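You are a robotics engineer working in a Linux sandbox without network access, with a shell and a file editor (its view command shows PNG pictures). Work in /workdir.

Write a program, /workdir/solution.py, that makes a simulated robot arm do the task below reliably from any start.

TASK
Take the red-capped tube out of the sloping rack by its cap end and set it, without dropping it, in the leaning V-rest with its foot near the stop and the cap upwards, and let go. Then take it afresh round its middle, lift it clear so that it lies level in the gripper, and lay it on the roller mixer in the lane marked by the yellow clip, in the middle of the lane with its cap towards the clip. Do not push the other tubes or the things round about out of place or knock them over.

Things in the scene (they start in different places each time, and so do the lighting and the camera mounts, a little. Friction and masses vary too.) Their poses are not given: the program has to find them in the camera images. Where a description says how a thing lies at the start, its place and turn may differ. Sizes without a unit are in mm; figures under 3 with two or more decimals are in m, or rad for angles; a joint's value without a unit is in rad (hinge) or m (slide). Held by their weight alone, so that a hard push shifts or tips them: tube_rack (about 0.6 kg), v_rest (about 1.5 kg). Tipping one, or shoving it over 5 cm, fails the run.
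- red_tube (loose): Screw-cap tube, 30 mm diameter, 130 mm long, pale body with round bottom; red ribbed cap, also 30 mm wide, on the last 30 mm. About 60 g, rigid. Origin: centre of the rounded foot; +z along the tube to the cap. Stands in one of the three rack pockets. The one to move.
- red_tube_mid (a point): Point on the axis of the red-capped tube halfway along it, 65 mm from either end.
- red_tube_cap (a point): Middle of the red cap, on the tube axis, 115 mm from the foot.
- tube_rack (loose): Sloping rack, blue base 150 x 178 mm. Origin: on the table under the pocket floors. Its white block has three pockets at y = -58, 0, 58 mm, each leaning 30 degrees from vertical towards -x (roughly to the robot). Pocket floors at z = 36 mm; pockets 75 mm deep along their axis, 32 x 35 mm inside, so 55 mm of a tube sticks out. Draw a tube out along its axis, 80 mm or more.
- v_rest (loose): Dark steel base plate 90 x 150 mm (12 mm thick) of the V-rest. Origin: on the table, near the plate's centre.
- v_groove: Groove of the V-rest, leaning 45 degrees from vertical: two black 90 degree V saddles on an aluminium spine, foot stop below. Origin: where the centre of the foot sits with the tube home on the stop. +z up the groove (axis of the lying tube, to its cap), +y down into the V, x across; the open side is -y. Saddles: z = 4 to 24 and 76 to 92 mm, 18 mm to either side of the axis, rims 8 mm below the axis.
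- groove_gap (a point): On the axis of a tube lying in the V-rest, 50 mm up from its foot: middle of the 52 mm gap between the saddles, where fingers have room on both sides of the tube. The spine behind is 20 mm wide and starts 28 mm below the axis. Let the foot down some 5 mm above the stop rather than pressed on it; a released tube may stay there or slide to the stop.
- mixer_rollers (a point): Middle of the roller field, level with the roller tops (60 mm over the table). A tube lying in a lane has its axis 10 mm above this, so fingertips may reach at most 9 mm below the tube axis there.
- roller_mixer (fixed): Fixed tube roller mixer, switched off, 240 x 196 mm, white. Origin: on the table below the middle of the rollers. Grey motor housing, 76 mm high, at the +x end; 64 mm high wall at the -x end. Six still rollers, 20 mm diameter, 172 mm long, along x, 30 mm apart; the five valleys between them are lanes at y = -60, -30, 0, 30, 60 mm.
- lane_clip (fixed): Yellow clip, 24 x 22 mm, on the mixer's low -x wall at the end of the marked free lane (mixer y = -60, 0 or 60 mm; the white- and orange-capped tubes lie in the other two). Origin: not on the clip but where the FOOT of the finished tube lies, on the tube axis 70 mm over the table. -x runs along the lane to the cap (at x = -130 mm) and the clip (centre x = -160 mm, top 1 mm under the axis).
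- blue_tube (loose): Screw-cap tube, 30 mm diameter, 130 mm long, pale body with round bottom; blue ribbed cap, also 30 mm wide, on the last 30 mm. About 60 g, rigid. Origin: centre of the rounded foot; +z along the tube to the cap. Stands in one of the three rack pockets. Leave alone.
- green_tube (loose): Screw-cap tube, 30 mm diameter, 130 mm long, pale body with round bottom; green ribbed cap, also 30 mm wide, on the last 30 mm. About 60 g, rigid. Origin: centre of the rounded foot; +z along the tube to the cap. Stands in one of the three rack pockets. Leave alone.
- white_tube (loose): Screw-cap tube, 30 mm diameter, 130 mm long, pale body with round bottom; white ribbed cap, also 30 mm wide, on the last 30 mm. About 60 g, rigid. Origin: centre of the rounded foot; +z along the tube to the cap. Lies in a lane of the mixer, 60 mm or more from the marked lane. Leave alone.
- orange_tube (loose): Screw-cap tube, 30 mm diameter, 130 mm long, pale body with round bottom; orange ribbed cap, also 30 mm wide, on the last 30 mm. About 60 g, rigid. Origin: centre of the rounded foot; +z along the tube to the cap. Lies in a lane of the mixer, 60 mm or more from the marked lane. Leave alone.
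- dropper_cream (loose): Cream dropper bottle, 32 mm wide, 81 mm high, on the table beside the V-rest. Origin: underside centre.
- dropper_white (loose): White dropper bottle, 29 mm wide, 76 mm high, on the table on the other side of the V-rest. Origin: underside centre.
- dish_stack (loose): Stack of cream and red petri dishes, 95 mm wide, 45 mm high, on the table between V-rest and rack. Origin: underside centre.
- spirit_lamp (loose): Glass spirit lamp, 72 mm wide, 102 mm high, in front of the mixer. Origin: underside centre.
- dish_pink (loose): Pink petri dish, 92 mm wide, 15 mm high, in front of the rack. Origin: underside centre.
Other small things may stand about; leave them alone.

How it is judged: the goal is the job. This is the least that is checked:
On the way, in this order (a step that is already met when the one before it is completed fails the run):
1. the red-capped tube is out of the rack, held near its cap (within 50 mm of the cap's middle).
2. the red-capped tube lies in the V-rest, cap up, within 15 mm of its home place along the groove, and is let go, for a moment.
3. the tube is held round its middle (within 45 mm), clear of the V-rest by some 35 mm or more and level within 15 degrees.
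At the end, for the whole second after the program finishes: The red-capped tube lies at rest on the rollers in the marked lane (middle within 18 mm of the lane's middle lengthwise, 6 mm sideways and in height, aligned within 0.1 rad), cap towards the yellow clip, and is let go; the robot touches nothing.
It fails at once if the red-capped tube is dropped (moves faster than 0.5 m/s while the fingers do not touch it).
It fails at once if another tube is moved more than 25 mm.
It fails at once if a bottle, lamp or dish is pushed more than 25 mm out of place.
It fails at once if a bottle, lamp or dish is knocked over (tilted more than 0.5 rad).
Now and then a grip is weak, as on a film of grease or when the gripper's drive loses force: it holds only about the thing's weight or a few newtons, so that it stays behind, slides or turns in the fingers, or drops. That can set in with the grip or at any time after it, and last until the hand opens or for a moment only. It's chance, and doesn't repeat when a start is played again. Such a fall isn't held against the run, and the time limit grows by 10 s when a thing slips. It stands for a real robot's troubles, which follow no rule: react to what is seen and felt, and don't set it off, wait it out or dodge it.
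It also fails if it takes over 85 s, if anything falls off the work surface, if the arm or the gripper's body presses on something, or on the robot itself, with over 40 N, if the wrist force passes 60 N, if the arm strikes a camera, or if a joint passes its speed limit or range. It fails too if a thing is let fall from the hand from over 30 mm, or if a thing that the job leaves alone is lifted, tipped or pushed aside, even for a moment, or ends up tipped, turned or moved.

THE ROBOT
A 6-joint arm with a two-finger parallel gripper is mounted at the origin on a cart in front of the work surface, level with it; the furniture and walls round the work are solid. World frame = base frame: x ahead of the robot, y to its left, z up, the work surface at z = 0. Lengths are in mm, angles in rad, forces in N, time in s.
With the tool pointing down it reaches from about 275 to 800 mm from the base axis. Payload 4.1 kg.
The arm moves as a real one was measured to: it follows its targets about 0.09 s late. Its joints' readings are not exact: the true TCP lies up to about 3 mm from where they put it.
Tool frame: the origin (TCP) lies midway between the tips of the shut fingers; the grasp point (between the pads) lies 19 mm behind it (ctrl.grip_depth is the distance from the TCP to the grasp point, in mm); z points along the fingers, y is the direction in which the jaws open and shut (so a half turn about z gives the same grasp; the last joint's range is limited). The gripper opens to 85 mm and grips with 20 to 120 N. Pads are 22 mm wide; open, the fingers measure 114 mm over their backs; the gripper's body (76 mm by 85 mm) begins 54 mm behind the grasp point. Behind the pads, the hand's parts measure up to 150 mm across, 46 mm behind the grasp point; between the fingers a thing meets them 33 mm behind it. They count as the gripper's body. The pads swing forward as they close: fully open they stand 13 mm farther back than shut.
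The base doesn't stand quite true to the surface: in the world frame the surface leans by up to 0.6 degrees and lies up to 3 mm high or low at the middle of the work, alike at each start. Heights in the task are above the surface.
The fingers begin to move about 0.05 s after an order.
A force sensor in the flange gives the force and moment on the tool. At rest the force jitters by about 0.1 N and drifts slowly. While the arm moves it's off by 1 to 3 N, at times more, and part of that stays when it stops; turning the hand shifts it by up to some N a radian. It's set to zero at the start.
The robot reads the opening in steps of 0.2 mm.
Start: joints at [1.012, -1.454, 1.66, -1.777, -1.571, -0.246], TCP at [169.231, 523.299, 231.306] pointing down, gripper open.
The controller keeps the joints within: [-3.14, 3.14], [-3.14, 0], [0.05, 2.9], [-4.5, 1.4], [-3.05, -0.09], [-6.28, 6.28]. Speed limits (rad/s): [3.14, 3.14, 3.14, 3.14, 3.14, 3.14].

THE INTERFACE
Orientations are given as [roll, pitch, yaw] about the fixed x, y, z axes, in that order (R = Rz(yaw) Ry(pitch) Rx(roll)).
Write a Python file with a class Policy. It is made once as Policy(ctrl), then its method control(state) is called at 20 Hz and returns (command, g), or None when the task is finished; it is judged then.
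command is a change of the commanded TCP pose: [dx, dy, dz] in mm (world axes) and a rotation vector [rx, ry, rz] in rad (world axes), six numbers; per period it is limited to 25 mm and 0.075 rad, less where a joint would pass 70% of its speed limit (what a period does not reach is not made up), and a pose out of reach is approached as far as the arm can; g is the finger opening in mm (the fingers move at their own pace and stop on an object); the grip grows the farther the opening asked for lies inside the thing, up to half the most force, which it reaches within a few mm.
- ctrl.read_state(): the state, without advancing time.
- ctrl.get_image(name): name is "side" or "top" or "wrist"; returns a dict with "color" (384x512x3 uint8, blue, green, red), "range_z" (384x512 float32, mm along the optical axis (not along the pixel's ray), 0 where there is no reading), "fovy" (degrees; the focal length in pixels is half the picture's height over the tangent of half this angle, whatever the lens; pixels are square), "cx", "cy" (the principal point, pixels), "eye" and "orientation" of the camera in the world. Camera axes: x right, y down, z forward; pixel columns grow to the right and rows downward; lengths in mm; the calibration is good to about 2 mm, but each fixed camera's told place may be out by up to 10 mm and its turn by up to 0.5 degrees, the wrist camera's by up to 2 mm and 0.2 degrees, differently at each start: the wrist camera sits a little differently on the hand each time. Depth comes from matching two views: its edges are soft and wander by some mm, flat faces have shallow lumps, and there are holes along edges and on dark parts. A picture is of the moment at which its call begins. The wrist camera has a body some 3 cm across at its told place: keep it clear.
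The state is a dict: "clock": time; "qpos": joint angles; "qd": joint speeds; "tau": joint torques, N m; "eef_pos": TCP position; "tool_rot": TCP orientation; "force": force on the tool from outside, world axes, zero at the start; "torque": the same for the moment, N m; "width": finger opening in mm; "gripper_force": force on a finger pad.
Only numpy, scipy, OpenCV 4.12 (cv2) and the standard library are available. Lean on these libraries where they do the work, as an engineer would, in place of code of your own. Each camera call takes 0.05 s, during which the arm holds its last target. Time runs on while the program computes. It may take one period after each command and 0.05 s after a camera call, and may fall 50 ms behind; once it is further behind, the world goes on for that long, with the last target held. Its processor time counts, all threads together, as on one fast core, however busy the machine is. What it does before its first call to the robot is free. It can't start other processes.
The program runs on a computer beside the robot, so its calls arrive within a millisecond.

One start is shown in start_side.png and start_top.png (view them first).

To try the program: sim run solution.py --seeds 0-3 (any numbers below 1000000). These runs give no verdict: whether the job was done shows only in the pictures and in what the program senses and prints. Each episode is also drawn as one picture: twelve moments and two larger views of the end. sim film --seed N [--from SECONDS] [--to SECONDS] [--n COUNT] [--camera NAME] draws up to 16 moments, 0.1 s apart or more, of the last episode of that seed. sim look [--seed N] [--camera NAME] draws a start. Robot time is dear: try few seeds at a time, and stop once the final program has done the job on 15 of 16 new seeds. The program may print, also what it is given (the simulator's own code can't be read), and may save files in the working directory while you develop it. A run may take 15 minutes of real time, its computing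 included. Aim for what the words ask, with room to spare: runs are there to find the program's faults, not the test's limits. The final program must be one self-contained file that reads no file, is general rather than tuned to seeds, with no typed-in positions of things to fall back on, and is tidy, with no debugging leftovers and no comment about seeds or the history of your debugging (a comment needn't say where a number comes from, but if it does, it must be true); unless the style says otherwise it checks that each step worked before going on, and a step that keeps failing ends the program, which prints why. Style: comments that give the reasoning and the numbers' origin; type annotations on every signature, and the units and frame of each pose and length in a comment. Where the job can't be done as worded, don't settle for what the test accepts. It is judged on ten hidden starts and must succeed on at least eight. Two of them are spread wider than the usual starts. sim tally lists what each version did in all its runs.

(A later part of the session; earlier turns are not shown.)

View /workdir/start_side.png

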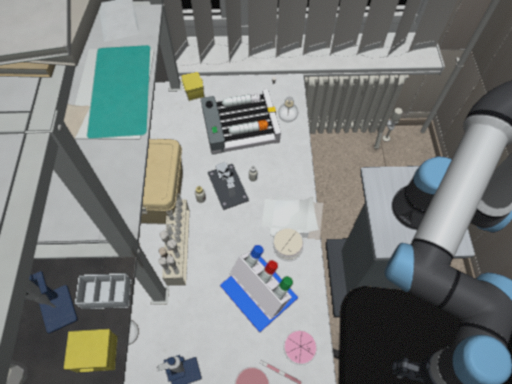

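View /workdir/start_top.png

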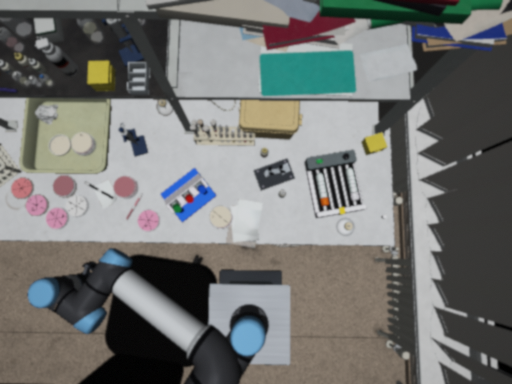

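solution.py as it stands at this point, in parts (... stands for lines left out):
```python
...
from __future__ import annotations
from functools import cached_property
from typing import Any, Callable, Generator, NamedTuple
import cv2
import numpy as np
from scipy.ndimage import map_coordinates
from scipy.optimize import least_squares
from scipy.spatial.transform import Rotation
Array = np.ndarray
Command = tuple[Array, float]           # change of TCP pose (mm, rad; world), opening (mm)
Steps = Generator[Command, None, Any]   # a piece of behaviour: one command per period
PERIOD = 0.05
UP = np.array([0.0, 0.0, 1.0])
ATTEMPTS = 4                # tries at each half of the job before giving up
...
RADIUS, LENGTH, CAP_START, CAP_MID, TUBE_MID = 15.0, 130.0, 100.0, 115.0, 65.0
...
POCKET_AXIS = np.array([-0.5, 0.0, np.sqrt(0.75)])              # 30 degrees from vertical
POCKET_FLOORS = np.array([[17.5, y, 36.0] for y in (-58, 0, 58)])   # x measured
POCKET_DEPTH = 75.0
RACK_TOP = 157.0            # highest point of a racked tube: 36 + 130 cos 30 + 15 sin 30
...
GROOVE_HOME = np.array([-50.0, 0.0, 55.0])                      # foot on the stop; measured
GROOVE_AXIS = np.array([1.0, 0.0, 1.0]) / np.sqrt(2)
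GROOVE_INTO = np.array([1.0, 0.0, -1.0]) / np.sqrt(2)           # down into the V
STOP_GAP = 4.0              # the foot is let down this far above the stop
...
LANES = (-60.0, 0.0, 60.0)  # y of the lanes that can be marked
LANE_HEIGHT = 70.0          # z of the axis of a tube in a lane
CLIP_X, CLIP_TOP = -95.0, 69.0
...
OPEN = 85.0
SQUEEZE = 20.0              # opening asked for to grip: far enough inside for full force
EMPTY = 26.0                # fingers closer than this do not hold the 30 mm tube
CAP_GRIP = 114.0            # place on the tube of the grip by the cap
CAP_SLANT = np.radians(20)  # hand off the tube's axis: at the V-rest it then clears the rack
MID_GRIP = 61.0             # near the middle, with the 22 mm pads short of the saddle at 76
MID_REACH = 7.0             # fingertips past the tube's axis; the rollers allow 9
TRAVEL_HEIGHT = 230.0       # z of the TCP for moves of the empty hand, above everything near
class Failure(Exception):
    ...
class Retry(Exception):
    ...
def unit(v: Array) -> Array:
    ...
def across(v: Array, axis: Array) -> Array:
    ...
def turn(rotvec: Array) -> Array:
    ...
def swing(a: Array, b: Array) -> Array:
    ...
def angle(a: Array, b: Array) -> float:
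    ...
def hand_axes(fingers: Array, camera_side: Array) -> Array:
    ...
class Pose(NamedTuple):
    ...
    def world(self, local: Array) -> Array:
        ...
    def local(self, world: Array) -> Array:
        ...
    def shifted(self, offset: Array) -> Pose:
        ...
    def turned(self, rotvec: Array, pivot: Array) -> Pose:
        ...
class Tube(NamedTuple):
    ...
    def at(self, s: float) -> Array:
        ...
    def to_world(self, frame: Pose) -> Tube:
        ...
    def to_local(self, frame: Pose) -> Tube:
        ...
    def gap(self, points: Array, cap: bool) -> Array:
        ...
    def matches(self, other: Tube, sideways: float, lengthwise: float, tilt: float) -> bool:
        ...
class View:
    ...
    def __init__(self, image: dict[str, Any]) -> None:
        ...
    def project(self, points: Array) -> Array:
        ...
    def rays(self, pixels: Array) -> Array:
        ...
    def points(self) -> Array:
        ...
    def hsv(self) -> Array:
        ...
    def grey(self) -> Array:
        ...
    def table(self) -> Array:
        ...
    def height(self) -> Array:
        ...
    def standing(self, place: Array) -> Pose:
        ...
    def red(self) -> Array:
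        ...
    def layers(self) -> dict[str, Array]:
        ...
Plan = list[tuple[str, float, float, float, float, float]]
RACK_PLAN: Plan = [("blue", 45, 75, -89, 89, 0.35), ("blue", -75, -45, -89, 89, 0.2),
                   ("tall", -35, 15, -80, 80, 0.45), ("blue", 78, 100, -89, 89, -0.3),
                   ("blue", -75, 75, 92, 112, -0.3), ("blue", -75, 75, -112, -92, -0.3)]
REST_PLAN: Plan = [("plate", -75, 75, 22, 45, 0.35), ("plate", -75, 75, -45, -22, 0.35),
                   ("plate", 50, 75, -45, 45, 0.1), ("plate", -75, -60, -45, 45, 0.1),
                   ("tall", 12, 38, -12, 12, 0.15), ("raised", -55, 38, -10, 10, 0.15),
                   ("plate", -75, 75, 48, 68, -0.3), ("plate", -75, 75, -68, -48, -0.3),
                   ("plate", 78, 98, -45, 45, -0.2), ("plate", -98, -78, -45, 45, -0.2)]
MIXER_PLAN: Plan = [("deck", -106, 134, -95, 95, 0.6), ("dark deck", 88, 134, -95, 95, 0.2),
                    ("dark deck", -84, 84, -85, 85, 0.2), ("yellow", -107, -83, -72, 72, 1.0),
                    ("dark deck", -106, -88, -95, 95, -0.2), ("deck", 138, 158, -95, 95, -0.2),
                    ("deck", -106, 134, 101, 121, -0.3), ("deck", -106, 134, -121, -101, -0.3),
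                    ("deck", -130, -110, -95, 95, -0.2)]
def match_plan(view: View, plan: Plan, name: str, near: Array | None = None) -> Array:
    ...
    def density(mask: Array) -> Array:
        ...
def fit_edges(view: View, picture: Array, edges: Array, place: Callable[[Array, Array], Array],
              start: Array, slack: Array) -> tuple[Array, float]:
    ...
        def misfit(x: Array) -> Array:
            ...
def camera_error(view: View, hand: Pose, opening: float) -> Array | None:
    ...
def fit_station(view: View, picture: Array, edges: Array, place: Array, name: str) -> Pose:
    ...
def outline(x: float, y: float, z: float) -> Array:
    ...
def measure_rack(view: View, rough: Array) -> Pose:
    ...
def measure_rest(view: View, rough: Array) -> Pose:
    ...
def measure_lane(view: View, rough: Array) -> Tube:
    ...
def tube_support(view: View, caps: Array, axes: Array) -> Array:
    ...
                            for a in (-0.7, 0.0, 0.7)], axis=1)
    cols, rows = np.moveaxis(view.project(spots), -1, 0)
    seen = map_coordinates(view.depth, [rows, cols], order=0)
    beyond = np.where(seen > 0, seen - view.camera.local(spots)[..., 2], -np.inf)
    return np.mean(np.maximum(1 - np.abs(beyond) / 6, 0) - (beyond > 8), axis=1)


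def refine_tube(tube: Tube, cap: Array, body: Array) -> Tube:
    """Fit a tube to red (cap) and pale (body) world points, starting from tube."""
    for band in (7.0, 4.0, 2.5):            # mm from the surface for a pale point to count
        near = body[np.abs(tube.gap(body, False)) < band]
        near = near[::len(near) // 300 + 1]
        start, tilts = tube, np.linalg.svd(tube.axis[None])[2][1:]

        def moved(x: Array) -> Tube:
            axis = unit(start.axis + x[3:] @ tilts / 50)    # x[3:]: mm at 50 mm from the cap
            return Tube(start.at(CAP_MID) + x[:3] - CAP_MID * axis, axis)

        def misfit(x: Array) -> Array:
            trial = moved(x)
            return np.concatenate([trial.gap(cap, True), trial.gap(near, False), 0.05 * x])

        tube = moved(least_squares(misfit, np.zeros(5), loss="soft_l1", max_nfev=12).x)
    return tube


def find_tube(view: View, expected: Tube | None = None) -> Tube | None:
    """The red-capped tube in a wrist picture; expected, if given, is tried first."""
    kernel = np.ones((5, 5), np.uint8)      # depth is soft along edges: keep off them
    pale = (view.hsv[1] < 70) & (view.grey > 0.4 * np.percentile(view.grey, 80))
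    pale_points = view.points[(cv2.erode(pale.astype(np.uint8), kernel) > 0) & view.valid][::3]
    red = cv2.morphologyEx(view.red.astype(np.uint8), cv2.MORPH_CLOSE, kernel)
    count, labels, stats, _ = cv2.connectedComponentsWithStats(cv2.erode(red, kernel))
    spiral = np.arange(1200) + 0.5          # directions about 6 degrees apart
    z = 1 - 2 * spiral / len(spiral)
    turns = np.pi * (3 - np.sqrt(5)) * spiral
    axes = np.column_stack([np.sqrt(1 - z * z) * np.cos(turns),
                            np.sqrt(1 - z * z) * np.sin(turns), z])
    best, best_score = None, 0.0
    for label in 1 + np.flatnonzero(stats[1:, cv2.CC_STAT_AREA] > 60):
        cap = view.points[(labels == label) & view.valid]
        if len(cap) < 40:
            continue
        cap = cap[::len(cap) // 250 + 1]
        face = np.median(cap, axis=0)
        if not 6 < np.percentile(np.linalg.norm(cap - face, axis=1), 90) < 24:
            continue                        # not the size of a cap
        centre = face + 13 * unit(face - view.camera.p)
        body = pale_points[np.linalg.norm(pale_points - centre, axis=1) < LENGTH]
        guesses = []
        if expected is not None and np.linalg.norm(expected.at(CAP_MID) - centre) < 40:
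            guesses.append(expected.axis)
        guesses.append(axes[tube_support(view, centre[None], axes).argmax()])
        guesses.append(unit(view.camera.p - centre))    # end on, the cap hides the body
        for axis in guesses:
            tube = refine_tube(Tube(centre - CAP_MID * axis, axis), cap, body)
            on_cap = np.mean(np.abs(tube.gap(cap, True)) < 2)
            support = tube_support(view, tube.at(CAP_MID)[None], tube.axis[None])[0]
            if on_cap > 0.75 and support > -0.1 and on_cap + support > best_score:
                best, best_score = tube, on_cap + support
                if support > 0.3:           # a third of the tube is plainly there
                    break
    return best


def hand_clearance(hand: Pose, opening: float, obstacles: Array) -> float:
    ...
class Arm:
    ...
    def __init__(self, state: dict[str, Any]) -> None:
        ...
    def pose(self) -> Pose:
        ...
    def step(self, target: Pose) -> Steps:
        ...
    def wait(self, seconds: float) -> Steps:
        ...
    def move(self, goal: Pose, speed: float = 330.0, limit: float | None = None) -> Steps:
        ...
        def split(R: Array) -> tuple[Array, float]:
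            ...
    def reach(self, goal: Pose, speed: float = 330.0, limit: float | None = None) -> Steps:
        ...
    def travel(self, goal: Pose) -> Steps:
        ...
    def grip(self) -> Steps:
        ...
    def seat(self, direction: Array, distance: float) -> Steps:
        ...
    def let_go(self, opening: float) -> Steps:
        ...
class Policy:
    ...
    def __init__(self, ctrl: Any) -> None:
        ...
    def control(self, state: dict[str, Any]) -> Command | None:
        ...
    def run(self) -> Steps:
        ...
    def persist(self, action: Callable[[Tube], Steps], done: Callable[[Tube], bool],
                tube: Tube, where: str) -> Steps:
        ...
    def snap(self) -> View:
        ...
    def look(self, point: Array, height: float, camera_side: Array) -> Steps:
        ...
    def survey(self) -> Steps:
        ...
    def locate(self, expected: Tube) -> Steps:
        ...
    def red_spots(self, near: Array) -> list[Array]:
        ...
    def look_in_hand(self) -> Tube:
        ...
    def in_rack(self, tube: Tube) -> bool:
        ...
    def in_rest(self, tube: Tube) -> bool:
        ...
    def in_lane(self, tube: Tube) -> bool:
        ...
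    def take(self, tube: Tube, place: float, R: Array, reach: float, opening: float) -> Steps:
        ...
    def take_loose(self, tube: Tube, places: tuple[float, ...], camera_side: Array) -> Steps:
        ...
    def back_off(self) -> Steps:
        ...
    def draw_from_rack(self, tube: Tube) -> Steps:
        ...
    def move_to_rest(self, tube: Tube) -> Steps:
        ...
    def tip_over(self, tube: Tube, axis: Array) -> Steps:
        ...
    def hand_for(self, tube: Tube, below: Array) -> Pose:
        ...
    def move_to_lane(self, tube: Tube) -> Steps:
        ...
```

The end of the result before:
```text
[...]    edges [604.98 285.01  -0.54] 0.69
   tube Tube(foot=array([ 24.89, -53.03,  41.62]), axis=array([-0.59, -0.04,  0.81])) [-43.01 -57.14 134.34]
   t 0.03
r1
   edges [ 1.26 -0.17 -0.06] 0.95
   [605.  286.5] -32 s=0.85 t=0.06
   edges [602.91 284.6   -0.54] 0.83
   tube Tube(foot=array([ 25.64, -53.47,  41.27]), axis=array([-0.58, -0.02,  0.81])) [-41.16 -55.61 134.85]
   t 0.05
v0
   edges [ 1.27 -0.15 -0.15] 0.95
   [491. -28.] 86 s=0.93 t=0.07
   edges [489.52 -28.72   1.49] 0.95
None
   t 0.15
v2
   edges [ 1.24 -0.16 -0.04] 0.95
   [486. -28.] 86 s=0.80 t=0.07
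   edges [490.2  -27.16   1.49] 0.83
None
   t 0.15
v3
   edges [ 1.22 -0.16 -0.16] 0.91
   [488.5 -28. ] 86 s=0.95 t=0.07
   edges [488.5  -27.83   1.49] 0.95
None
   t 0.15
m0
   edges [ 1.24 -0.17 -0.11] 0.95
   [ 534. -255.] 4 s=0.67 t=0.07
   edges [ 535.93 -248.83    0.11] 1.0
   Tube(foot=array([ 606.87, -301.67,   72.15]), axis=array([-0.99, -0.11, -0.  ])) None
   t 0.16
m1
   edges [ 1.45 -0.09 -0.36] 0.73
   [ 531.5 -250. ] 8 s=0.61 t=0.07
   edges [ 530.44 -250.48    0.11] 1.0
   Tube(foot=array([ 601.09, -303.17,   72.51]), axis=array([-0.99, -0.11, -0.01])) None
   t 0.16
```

```bash
cd /workdir; python3 - <<'E'
s=open('solution.py').read()
a=s.index('def refine_tube'); b=s.index('def find_tube')
s=s[:a]+'''def refine_tube(view: View, tube: Tube, cap: Array, body: Array, contour: Array) -> Tube:
    """Fit a tube to red (cap) and pale (body) world points and the cap's outline (pixels)."""
    turns = np.linspace(0, 2 * np.pi, 180, endpoint=False)
    compass = np.array([np.cos(turns), np.sin(turns)])
    mm_per_pixel = view.camera.local(tube.at(CAP_MID))[2] / view.focal
    for band in (7.0, 3.5, 2.0):            # mm from the surface for a pale point to count
        near = body[np.abs(tube.gap(body, False)) < band]
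        near = near[::len(near) // 250 + 1]
        start, tilts = tube, np.linalg.svd(tube.axis[None])[2][1:]

        def moved(x: Array) -> Tube:
            axis = unit(start.axis + x[3:] @ tilts / 50)    # x[3:]: mm at 50 mm from the cap
            return Tube(start.at(CAP_MID) + x[:3] - CAP_MID * axis, axis)

        def misfit(x: Array) -> Array:
            trial = moved(x)
            ring = RADIUS * unit(across(compass[:, ::5].T @ tilts, trial.axis))
            rims = view.project(np.concatenate([trial.at(CAP_START) + ring,
                                                trial.at(LENGTH) + ring]))
            # The cap's picture is convex, so a pixel's distance from its outline is the
            # most by which it passes the rims in any direction.
            outside = np.max(contour @ compass - np.max(rims @ compass, axis=0), axis=1)
            return np.concatenate([0.6 * trial.gap(cap, True), 0.6 * trial.gap(near, False),
                                   2 * mm_per_pixel * outside, 0.05 * x])   # colour is sharper

        tube = moved(least_squares(misfit, np.zeros(5), loss="cauchy", f_scale=band / 2.5,
                                   max_nfev=12).x)
    return tube


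'''+s[b:]
s=s.replace('''    count, labels, stats, _ = cv2.connectedComponentsWithStats(cv2.erode(red, kernel))
''','''    _, labels, stats, _ = cv2.connectedComponentsWithStats(red)
    inner = (cv2.erode(red, kernel) > 0) & view.valid
''').replace('''AREA] > 60):
        cap = view.points[(labels == label) & view.valid]''','''AREA] > 150):
        patch = labels == label
        cap = view.points[patch & inner]''').replace('''        guesses = []
''','''        contour = max(cv2.findContours(patch.astype(np.uint8), cv2.RETR_EXTERNAL,
                                       cv2.CHAIN_APPROX_NONE)[0], key=len)[:, 0]
        contour = contour[::len(contour) // 120 + 1].astype(float)
        guesses = []
''').replace("refine_tube(Tube(centre - CAP_MID * axis, axis), cap, body)","refine_tube(view, Tube(centre - CAP_MID * axis, axis), cap, body, contour)").replace("cap[::len(cap) // 250 + 1]","cap[::len(cap) // 200 + 1]")
open('solution.py','w').write(s)
E
cat > t2.py <<'E'
import pickle,glob,time,numpy as np,cv2
from solution import *
np.set_printoptions(precision=2,suppress=True,linewidth=160)
def draw(v,t,k=3):
    I=cv2.resize(cv2.convertScaleAbs(v.color,alpha=1.4),None,fx=k,fy=k,interpolation=cv2.INTER_CUBIC)
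    if t is None: return I
    b=np.linalg.svd(t.axis[None])[2][1:]; a=np.linspace(0,6.283,40)
    for s in(15,55,100,130):
        uv=(v.project(t.at(s)+15*np.c_[np.cos(a),np.sin(a)]@b)+.5)*k-.5; cv2.polylines(I,[uv.round().astype('i4')],1,(0,255,255))
    return I
if __name__=='__main__':
  out=[]
  for f in sorted(glob.glob('d/q_*')):
    d=pickle.load(open(f,'rb')); v=View(d['top']); r,vv,m=[match_plan(v,p,'x') for p in (RACK_PLAN,REST_PLAN,MIXER_PLAN)]
    row=[]
    for k in ['r0','r1','m0','m1']:
        v=View(d[k]); a=Arm(d[k]['st']); e=camera_error(v,a.pose,85.34); v.camera=v.camera.shifted(a.pose.R@e)
        if k=='r0': P=measure_rack(v,r)
        if k[0]=='m': v.red=(abs(v.hsv[0]-11)<5)&(v.hsv[1]>125); L=measure_lane(v,m); P=Pose(L.foot,hand_axes(UP,L.axis))
        t=time.process_time(); tb=find_tube(v); print(k,tb and tb.to_local(P),tb and P.local(tb.at(115)),round(time.process_time()-t,2))
        c=(v.project(tb.at(100))*3).astype(int); row.append(cv2.getRectSubPix(draw(v,tb),(360,600),tuple(map(float,c))))
        if k=='r1':
            Y,X=np.meshgrid(np.arange(90,-90,-.3),np.arange(-45,45,.25),indexing='ij')
            W=P.world(np.array([17.5,0,36])+75*POCKET_AXIS+X[...,None]*np.array([.866,0,.5])+Y[...,None]*np.array([0,1,0])); uv=v.project(W).astype('f4')
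            I=cv2.remap(cv2.convertScaleAbs(v.color,alpha=1.6),uv[...,0],uv[...,1],cv2.INTER_CUBIC)
            for x in(-16,0,16): I[::4,int((x+45)*4)]=(0,255,255)
            row.append(I[:600])
    out.append(np.hstack(row))
  cv2.imwrite('a.png',np.vstack(out))
E
OMP_NUM_THREADS=1 OPENBLAS_NUM_THREADS=1 python3 t2.py
```

View /workdir/a.png

```text
r0 Tube(foot=array([23.36,  3.64, 40.29]), axis=array([-0.57, -0.02,  0.82])) [-42.17   1.27 134.77] 0.04
r1 Tube(foot=array([14.4 , 12.64, 35.74]), axis=array([-0.5 , -0.1 ,  0.86])) [-43.07   1.33 134.7 ] 0.08
m0 Tube(foot=array([  0.33, -60.29,  -0.16]), axis=array([ 1.  ,  0.01, -0.01])) [115.32 -59.62  -0.92] 0.04
m1 Tube(foot=array([  1.16, -59.84,   0.02]), axis=array([ 1.  , -0.  , -0.01])) [116.15 -59.97  -1.17] 0.04
r0 Tube(foot=array([ 24.32, -54.04,  41.4 ]), axis=array([-0.59, -0.02,  0.81])) [-43.1  -56.65 134.53] 0.04
r1 Tube(foot=array([ 21.28, -55.24,  39.74]), axis=array([-0.56, -0.01,  0.83])) [-43.18 -56.51 134.97] 0.05
m0 Tube(foot=array([   2.61, -119.71,   -0.18]), axis=array([ 1., -0., -0.])) [ 117.61 -119.76   -0.61] 0.04
m1 Tube(foot=array([  -1.7 , -119.07,   -0.1 ]), axis=array([ 1.  , -0.01, -0.01])) [ 113.28 -119.65   -1.8 ] 0.04
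```

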